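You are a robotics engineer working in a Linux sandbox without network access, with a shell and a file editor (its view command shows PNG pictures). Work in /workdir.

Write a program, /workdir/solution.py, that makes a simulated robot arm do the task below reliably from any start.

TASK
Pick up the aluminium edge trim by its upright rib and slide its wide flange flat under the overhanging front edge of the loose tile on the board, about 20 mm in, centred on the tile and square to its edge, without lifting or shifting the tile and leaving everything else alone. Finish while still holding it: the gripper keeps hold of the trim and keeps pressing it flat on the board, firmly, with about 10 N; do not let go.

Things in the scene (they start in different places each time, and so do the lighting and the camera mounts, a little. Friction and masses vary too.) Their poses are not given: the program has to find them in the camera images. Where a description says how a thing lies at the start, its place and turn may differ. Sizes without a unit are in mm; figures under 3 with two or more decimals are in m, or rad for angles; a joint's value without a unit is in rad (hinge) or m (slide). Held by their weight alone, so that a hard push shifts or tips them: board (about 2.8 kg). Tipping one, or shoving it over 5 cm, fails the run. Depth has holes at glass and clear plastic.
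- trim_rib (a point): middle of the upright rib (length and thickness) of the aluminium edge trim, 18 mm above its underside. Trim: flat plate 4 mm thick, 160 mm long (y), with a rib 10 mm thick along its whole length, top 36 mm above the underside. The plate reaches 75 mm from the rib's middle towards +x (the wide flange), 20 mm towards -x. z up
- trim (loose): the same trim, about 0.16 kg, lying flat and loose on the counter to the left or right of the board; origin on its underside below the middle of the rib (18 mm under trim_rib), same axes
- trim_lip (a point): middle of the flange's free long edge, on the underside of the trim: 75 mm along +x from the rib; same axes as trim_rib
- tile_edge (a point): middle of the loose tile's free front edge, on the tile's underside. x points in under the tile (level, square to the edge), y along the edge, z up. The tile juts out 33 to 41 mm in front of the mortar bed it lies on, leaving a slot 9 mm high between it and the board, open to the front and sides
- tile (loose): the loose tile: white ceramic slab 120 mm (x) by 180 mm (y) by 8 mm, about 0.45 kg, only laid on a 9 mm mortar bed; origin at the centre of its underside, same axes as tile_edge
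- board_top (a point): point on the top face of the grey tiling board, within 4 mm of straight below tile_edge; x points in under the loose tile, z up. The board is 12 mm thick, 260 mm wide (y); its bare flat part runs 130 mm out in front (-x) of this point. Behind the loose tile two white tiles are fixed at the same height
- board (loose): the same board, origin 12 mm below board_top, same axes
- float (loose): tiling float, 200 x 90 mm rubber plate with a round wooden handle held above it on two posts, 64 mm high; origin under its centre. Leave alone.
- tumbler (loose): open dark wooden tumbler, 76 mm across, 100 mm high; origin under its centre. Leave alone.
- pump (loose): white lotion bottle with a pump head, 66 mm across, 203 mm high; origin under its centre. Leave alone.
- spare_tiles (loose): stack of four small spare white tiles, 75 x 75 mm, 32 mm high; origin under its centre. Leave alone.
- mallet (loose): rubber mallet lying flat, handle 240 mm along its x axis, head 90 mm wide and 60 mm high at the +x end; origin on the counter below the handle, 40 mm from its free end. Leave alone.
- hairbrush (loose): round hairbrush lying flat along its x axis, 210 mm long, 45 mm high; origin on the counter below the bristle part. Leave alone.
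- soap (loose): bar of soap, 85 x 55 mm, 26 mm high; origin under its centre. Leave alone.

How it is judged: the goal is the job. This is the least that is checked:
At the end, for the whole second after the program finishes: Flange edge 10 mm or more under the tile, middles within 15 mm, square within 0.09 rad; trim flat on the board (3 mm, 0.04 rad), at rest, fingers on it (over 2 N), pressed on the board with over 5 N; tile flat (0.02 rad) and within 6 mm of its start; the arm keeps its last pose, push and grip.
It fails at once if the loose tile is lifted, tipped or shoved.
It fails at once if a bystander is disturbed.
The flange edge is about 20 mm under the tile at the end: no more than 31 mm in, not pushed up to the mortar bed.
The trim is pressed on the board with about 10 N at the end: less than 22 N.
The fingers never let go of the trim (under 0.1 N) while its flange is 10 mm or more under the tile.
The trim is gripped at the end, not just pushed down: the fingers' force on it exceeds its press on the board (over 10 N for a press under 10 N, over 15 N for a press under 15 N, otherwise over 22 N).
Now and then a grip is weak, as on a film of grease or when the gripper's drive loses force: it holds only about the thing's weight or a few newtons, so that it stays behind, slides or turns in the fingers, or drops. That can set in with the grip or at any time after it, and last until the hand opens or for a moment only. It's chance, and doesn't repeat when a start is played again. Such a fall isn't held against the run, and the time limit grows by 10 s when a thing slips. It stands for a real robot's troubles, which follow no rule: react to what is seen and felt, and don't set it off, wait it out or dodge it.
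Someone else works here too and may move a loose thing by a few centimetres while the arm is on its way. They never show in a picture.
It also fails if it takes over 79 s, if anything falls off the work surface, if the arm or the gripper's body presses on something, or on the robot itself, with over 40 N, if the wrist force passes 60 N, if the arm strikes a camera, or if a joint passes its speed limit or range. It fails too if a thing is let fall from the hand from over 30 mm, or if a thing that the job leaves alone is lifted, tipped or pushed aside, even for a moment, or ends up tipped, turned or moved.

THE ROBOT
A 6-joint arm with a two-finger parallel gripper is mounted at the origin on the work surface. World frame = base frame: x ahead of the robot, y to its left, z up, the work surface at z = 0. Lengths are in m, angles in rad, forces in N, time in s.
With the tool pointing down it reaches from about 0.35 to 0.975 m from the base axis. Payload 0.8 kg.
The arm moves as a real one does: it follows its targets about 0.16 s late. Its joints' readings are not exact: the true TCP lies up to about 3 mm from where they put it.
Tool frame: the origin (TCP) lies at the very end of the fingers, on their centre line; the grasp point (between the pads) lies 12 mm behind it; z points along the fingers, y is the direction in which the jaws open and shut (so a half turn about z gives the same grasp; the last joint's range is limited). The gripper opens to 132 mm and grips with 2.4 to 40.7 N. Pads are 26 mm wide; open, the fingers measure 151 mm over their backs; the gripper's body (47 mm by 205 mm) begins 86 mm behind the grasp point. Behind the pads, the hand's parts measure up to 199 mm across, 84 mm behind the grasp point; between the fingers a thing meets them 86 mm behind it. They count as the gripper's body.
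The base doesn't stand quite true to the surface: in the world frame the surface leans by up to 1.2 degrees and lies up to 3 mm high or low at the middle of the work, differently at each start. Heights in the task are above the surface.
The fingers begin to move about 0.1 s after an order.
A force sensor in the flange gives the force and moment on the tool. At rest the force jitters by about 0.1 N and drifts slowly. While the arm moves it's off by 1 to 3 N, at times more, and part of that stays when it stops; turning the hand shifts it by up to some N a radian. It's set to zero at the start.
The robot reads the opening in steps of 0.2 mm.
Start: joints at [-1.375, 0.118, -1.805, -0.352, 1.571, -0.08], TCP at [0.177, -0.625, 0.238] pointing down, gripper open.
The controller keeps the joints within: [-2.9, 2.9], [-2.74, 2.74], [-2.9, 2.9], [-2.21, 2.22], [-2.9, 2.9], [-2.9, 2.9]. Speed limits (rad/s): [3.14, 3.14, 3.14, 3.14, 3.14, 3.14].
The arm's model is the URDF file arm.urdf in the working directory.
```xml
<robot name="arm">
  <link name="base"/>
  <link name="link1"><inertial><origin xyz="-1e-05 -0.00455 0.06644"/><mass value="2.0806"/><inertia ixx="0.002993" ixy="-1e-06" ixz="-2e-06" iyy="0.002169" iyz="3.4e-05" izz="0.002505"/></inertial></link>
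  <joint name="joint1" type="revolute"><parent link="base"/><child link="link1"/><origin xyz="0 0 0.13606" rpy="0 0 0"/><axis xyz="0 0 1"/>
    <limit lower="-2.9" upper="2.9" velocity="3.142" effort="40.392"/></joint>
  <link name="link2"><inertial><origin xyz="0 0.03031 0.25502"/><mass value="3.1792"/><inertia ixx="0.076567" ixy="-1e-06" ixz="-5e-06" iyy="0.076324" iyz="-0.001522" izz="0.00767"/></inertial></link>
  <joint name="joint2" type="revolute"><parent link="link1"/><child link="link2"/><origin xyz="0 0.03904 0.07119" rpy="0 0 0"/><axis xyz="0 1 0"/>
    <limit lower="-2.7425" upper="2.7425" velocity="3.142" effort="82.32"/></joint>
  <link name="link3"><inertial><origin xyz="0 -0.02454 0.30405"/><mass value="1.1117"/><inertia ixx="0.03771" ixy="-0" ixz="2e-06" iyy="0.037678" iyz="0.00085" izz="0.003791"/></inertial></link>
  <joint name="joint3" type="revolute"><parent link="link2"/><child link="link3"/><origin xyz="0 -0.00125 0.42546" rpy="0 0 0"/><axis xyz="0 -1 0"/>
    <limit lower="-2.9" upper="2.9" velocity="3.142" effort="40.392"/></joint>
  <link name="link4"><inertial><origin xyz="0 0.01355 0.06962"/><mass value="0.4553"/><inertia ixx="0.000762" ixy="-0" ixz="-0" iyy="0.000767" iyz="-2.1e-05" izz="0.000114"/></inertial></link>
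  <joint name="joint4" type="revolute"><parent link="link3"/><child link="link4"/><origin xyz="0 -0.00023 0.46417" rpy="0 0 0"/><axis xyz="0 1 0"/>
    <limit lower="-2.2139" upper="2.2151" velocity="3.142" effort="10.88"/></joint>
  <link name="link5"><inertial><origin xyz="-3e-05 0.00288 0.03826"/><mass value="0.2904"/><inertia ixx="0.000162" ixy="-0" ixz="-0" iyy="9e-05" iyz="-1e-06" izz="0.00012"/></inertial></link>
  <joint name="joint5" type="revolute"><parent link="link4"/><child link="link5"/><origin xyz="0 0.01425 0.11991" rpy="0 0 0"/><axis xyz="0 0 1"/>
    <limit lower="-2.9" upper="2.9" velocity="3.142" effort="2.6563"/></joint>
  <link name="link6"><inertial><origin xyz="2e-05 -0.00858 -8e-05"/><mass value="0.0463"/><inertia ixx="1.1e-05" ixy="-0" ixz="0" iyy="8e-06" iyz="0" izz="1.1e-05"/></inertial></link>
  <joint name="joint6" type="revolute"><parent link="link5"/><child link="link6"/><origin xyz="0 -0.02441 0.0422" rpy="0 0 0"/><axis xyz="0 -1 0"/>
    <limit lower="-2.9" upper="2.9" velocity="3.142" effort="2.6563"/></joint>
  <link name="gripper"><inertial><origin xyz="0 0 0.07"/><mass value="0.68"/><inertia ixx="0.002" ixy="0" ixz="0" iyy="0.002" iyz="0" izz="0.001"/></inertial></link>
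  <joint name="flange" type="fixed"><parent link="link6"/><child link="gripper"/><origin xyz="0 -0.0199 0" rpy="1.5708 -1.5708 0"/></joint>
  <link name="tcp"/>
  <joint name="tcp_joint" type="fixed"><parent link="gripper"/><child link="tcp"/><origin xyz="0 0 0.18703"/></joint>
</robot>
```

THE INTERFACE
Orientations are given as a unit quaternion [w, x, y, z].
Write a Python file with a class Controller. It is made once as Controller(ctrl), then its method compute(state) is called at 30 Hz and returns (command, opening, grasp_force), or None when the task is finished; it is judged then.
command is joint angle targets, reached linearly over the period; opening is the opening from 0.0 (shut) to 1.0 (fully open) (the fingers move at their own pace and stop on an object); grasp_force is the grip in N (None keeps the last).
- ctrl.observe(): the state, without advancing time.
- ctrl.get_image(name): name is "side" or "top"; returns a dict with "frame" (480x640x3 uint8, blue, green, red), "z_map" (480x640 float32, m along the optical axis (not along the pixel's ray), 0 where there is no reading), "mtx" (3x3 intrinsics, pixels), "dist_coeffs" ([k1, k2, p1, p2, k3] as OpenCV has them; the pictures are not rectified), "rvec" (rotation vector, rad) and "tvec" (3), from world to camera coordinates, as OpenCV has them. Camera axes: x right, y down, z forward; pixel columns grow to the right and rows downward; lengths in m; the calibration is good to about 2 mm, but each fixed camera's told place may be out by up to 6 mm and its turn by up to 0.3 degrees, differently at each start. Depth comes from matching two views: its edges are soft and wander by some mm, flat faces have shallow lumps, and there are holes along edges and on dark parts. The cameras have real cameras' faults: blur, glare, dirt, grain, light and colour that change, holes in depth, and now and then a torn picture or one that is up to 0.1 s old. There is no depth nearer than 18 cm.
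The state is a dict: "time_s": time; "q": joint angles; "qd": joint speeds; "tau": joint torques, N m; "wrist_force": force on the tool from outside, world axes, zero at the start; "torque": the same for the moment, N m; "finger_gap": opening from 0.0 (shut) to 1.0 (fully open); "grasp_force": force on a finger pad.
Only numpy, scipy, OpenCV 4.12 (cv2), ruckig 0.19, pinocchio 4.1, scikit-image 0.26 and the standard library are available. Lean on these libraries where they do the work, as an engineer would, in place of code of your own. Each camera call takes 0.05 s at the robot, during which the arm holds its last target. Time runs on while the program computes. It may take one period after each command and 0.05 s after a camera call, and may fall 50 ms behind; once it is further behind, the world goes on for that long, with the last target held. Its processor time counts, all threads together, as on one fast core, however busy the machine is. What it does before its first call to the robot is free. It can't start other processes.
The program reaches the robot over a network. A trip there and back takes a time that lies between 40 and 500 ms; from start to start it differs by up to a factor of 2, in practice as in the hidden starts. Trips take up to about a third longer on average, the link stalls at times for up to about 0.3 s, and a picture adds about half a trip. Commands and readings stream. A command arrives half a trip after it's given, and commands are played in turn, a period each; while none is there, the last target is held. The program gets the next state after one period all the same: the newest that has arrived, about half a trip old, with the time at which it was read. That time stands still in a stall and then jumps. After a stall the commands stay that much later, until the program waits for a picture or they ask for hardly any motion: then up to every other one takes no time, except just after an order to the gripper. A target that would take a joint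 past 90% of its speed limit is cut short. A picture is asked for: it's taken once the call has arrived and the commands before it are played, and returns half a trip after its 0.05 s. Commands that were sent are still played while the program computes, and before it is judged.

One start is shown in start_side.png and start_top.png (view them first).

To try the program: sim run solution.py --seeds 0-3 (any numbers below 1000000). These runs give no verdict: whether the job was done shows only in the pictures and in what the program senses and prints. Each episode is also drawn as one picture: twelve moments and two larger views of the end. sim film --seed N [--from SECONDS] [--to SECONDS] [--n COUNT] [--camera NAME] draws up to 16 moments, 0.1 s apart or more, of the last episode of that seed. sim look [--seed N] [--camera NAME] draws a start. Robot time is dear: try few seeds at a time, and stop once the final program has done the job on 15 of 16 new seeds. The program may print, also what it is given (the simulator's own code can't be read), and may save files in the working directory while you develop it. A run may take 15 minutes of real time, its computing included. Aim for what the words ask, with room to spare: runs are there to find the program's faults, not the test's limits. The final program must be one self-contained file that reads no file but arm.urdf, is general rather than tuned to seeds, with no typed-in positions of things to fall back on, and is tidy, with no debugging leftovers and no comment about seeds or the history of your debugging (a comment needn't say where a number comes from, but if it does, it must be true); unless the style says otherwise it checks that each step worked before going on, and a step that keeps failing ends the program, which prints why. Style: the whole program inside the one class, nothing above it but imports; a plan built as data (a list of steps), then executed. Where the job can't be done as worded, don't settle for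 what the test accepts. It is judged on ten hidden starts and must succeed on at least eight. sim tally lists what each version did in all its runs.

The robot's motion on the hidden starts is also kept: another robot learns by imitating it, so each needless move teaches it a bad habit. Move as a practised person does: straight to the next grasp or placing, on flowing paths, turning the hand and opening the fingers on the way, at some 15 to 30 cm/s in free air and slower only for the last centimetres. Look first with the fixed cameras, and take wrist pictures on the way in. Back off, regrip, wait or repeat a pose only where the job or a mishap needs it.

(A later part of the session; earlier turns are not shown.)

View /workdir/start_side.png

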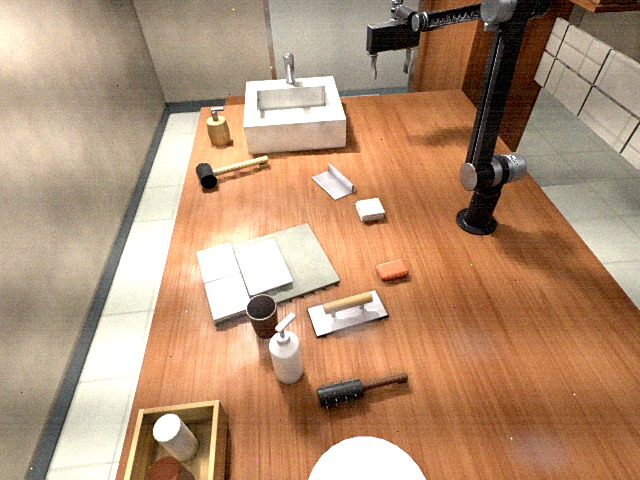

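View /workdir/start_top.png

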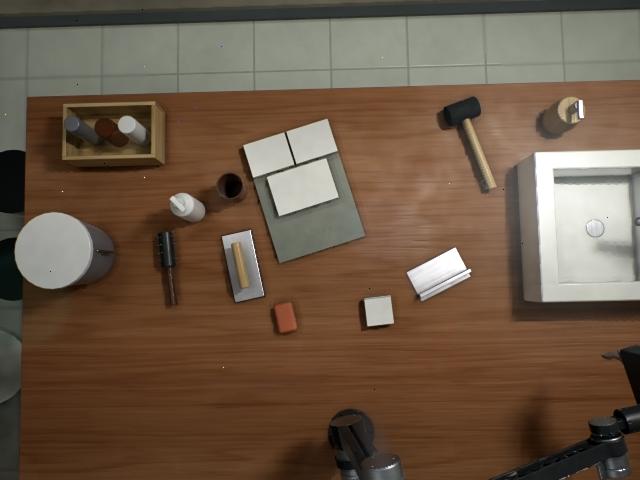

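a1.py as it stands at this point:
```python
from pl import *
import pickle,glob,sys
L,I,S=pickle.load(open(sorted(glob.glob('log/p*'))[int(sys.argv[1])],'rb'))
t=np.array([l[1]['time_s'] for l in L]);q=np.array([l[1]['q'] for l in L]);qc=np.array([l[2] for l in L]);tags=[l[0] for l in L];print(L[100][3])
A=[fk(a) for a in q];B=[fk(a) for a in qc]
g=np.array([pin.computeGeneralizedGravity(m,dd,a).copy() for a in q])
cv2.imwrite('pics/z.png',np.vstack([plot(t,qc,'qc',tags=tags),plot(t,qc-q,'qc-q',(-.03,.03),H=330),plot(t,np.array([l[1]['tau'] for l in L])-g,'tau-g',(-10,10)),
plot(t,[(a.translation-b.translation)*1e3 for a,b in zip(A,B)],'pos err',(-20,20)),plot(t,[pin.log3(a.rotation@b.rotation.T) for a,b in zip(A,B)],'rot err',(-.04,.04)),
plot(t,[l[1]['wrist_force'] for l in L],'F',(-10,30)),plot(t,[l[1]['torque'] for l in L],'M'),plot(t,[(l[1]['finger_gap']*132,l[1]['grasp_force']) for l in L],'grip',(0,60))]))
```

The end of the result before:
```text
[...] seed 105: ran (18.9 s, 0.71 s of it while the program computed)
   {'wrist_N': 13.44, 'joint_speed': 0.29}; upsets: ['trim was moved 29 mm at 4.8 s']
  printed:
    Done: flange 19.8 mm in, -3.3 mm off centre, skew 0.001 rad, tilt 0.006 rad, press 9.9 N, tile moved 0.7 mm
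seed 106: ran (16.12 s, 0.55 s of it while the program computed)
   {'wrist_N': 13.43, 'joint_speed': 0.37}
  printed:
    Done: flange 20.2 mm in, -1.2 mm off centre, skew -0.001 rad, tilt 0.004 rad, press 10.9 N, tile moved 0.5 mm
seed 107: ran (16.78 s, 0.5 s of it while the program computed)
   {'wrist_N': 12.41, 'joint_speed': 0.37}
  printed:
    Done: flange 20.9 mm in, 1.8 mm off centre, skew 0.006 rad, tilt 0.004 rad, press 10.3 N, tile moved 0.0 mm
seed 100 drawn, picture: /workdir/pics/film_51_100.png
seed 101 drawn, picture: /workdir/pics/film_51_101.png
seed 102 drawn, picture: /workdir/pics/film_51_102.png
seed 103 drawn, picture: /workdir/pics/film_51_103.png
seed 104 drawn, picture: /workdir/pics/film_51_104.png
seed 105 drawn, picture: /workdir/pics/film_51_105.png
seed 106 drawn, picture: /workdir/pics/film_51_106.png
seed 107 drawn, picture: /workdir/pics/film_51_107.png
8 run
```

```bash
cd /workdir; sim run solution.py --seeds 108-115 | sed 's/peaks (forces.*limit)://' | tee fin2.txt
```

View /workdir/pics/film_51_103.png

```text
seed 108: ran (20.12 s, 0.7 s of it while the program computed)
   {'wrist_N': 13.97, 'joint_speed': 0.38}; upsets: ['trim was moved 27 mm at 5.1 s']
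  printed:
    Done: flange 20.7 mm in, -1.2 mm off centre, skew -0.005 rad, tilt 0.005 rad, press 9.6 N, tile moved 0.0 mm
seed 109: ran (17.02 s, 0.68 s of it while the program computed)
   {'wrist_N': 14.66, 'joint_speed': 0.33}
  printed:
    Done: flange 19.9 mm in, 5.9 mm off centre, skew 0.011 rad, tilt 0.005 rad, press 9.7 N, tile moved 0.0 mm
seed 110: ran (18.72 s, 0.62 s of it while the program computed)
   {'wrist_N': 15.57, 'joint_speed': 0.22}
  printed:
    Done: flange 19.4 mm in, 1.6 mm off centre, skew 0.015 rad, tilt 0.006 rad, press 10.1 N, tile moved 1.2 mm
seed 111: ran (16.97 s, 0.57 s of it while the program computed)
   {'wrist_N': 11.78, 'joint_speed': 0.56}
  printed:
    Done: flange 21.6 mm in, -3.5 mm off centre, skew 0.001 rad, tilt 0.006 rad, press 10.1 N, tile moved 0.5 mm
seed 112: ran (19.75 s, 0.53 s of it while the program computed)
   {'wrist_N': 16.69, 'joint_speed': 0.23}
  printed:
    Done: flange 18.9 mm in, 1.3 mm off centre, skew 0.003 rad, tilt 0.007 rad, press 11.1 N, tile moved 0.8 mm
seed 113: ran (19.53 s, 0.67 s of it while the program computed)
   {'wrist_N': 14.32, 'joint_speed': 0.37}
  printed:
    Done: flange 19.9 mm in, -3.7 mm off centre, skew -0.007 rad, tilt 0.006 rad, press 10.4 N, tile moved 0.5 mm
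seed 114: ran (19.9 s, 0.54 s of it while the program computed)
   {'wrist_N': 12.17, 'joint_speed': 0.28}
  printed:
    Done: flange 21.1 mm in, 2.9 mm off centre, skew 0.002 rad, tilt 0.004 rad, press 8.7 N, tile moved 0.0 mm
seed 115: ran (22.81 s, 0.63 s of it while the program computed)
   {'wrist_N': 12.24, 'joint_speed': 0.53}
  printed:
    12.4 s, set_down: the trim has shifted in the fingers
    Done: flange 20.7 mm in, -0.2 mm off centre, skew 0.002 rad, tilt 0.004 rad, press 9.4 N, tile moved 0.0 mm
seed 108 drawn, picture: /workdir/pics/film_59_108.png
seed 109 drawn, picture: /workdir/pics/film_59_109.png
seed 110 drawn, picture: /workdir/pics/film_59_110.png
seed 111 drawn, picture: /workdir/pics/film_59_111.png
seed 112 drawn, picture: /workdir/pics/film_59_112.png
seed 113 drawn, picture: /workdir/pics/film_59_113.png
seed 114 drawn, picture: /workdir/pics/film_59_114.png
seed 115 drawn, picture: /workdir/pics/film_59_115.png
8 run
```

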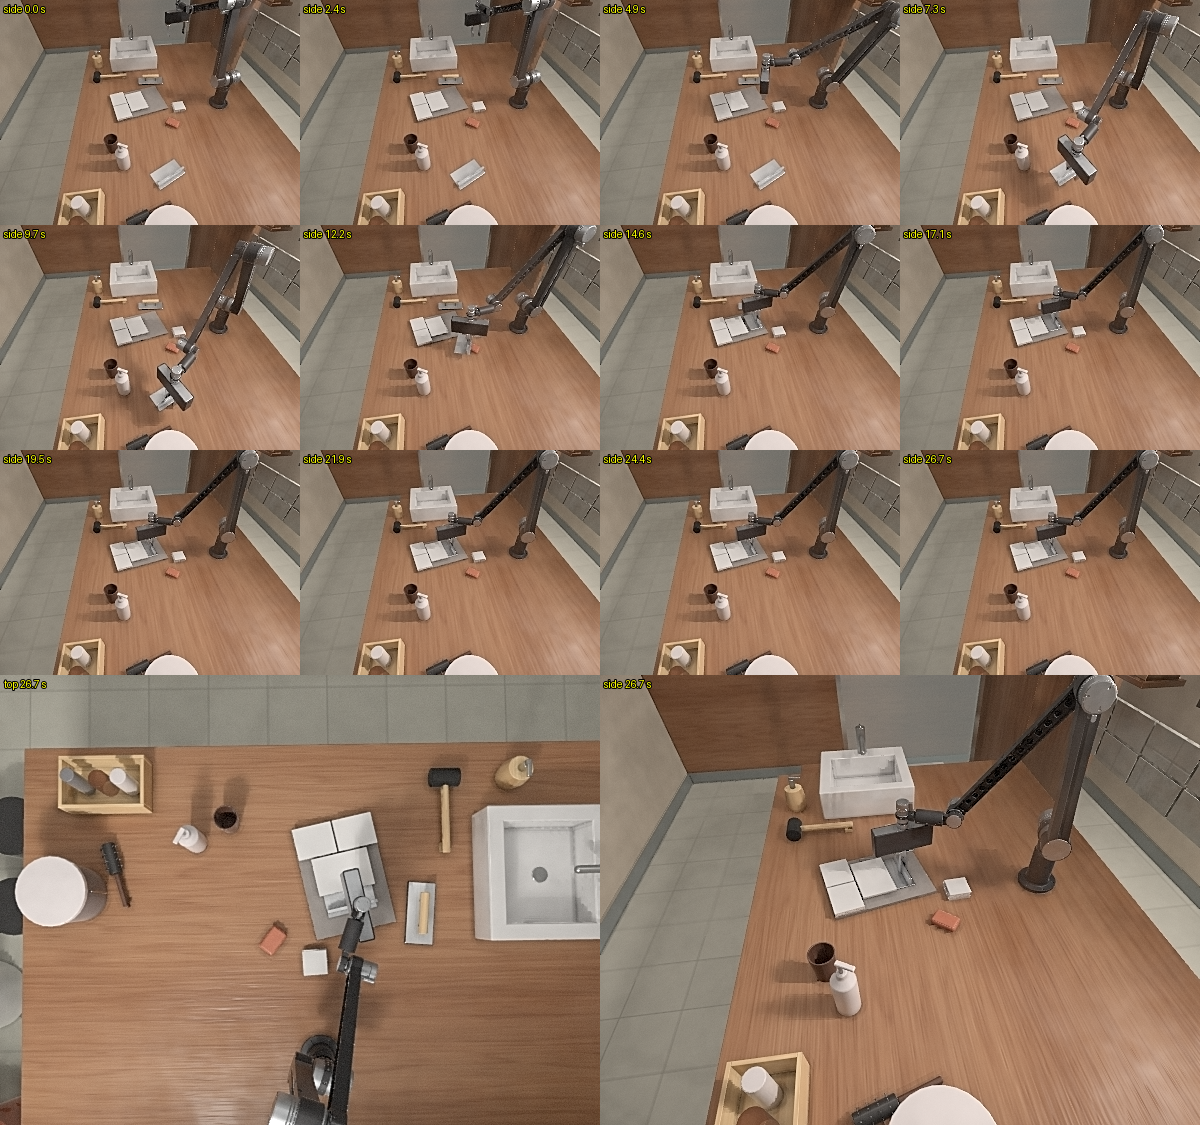

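```bash
cd /workdir; python3 - <<'E'
import cv2,glob,numpy as np
O=[]
for s in range(100,116):
    im=cv2.imread(glob.glob(f'pics/film_5?_{s}.png')[0]);a=im[:225,:300];b=im[450:675,900:1200]
    d=a.copy();d[cv2.absdiff(a,b).max(2)>28]=(0,255,0)
    e=cv2.resize(im[775:955,770:1010],(300,225),interpolation=2);cv2.putText(e,str(s),(4,16),0,.6,(0,255,255),2);O.append(np.hstack([d,e]))
O+=[O[0]*0]*2
cv2.imwrite('pics/z.png',np.vstack([np.hstack(O[i:i+3]) for i in range(0,18,3)]))
E
sim tally | tail -30; grep -nE "seed|pickle|open\(" solution.py
```

View /workdir/pics/z.png

```text
versions 1-1: 8 runs
version 2, proto.py: 3 runs, on seeds 1-3; peak wrist force 40 N, highest fall 0 mm, largest shift of a thing to be left alone 38 mm
version 3, dev.py: 4 runs, on seeds 0-3; peak wrist force 4 N, highest fall 0 mm, largest shift of a thing to be left alone 0 mm
version 4, dev.py: 4 runs, on seeds 0-3; peak wrist force 14 N, highest fall 0 mm, largest shift of a thing to be left alone 0 mm
version 5, dev.py: 6 runs, on seeds 4-9; peak wrist force 28 N, highest fall 5 mm, largest shift of a thing to be left alone 195 mm
version 6, dev.py: 6 runs, on seeds 4-9; peak wrist force 15 N, highest fall 0 mm, largest shift of a thing to be left alone 0 mm
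version 7, f1.py: 4 runs, on seeds 10-13; peak wrist force 14 N, highest fall 34 mm, largest shift of a thing to be left alone 1 mm
version 8, f1.py: 2 runs, on seeds 7,14; peak wrist force 14 N, highest fall 0 mm, largest shift of a thing to be left alone 0 mm
version 9, f2.py: 2 runs, on seeds 9,15; peak wrist force 21 N, highest fall 11 mm, largest shift of a thing to be left alone 0 mm
version 10, f3.py: 1 runs, on seeds 16; peak wrist force 14 N, highest fall 0 mm, largest shift of a thing to be left alone 0 mm
version 11, f3.py: 2 runs, on seeds 17-18; peak wrist force 13 N, highest fall 0 mm, largest shift of a thing to be left alone 0 mm
version 12, f1.py: 1 runs, on seeds 11; peak wrist force 13 N, highest fall 14 mm, largest shift of a thing to be left alone 1 mm
version 13, solution.py as it stands: 16 runs, on seeds 100-115; peak wrist force 17 N, highest fall 0 mm, largest shift of a thing to be left alone 0 mm
```

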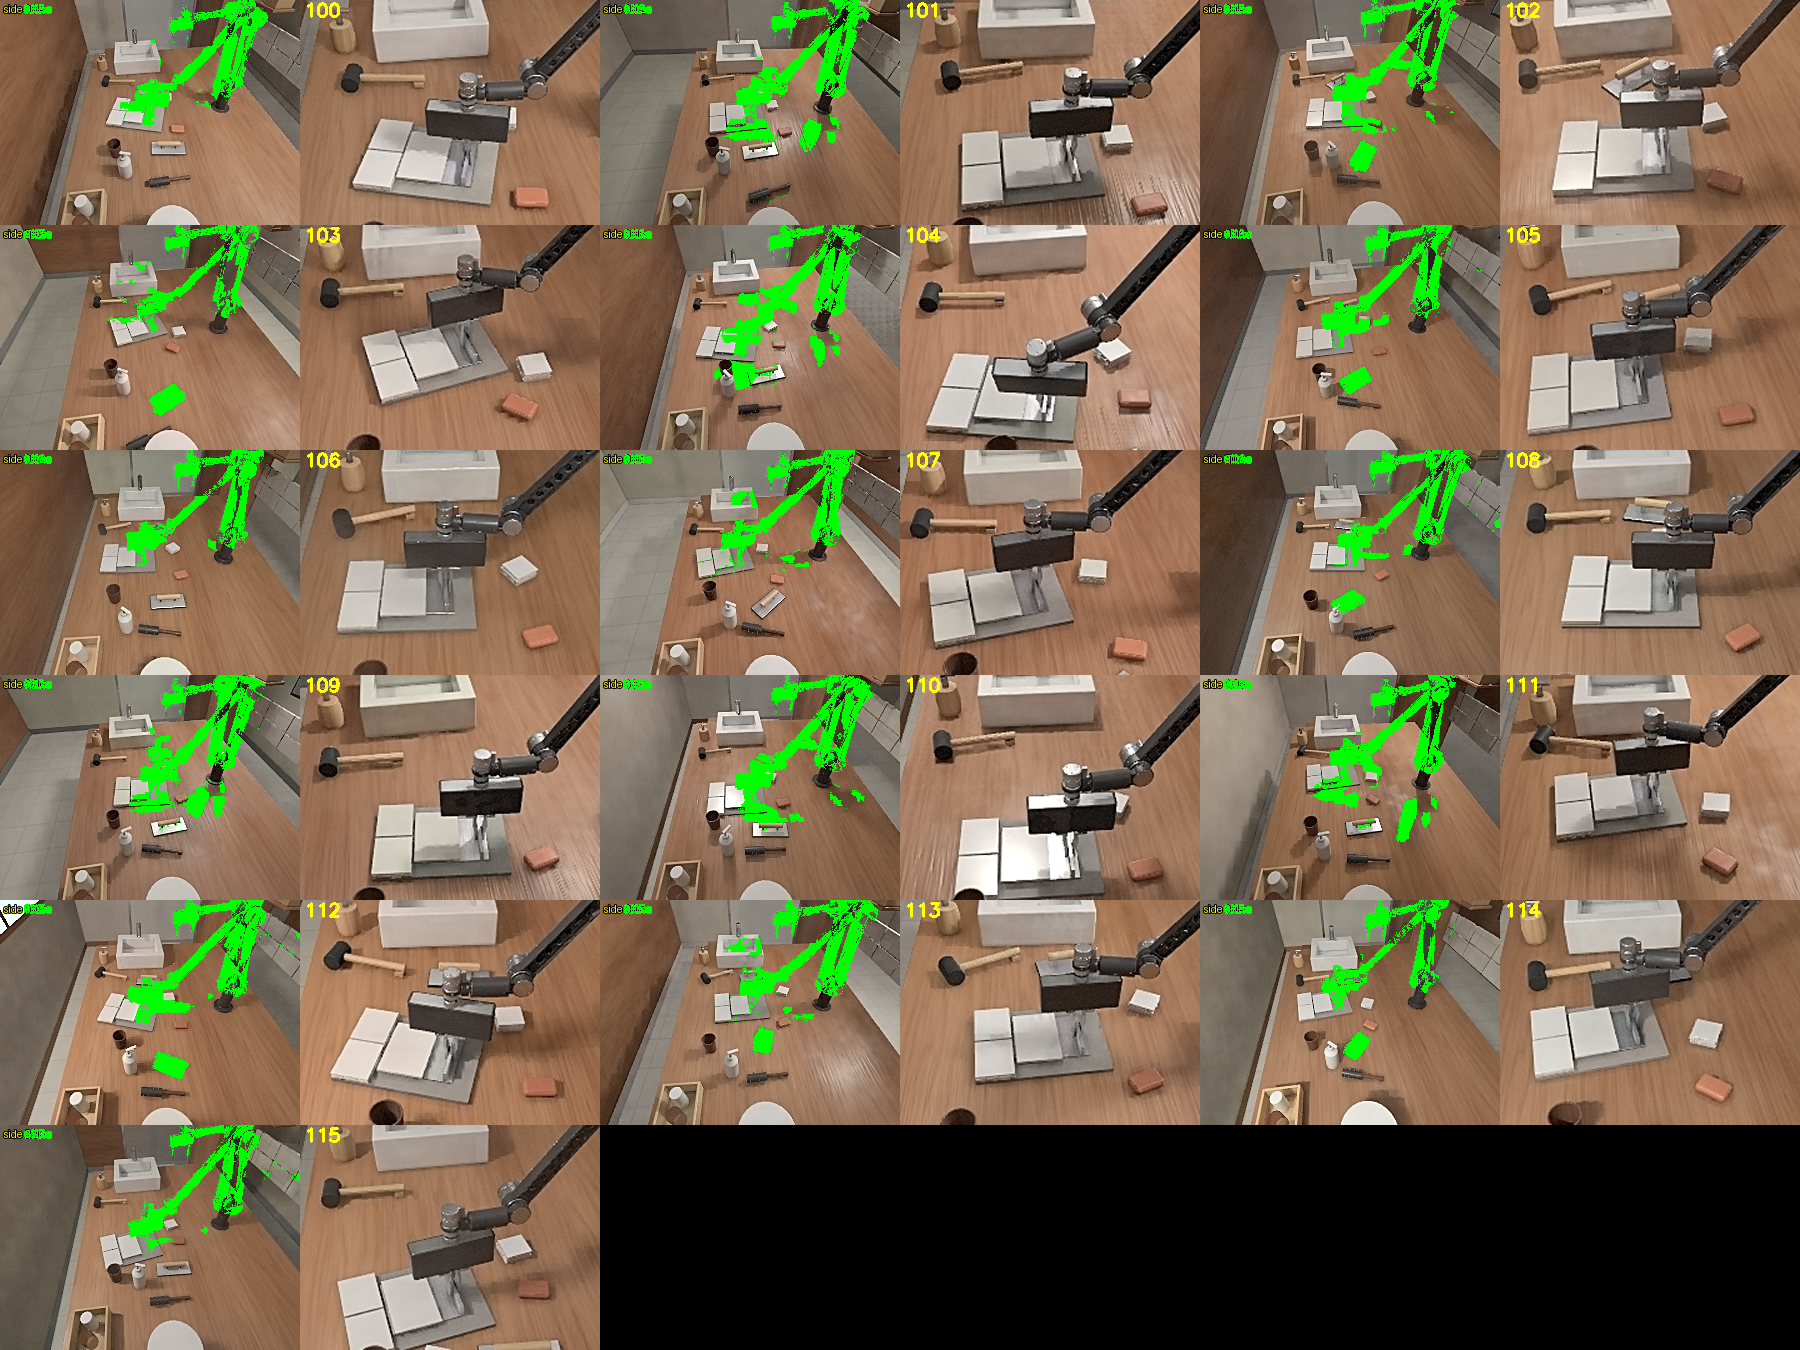

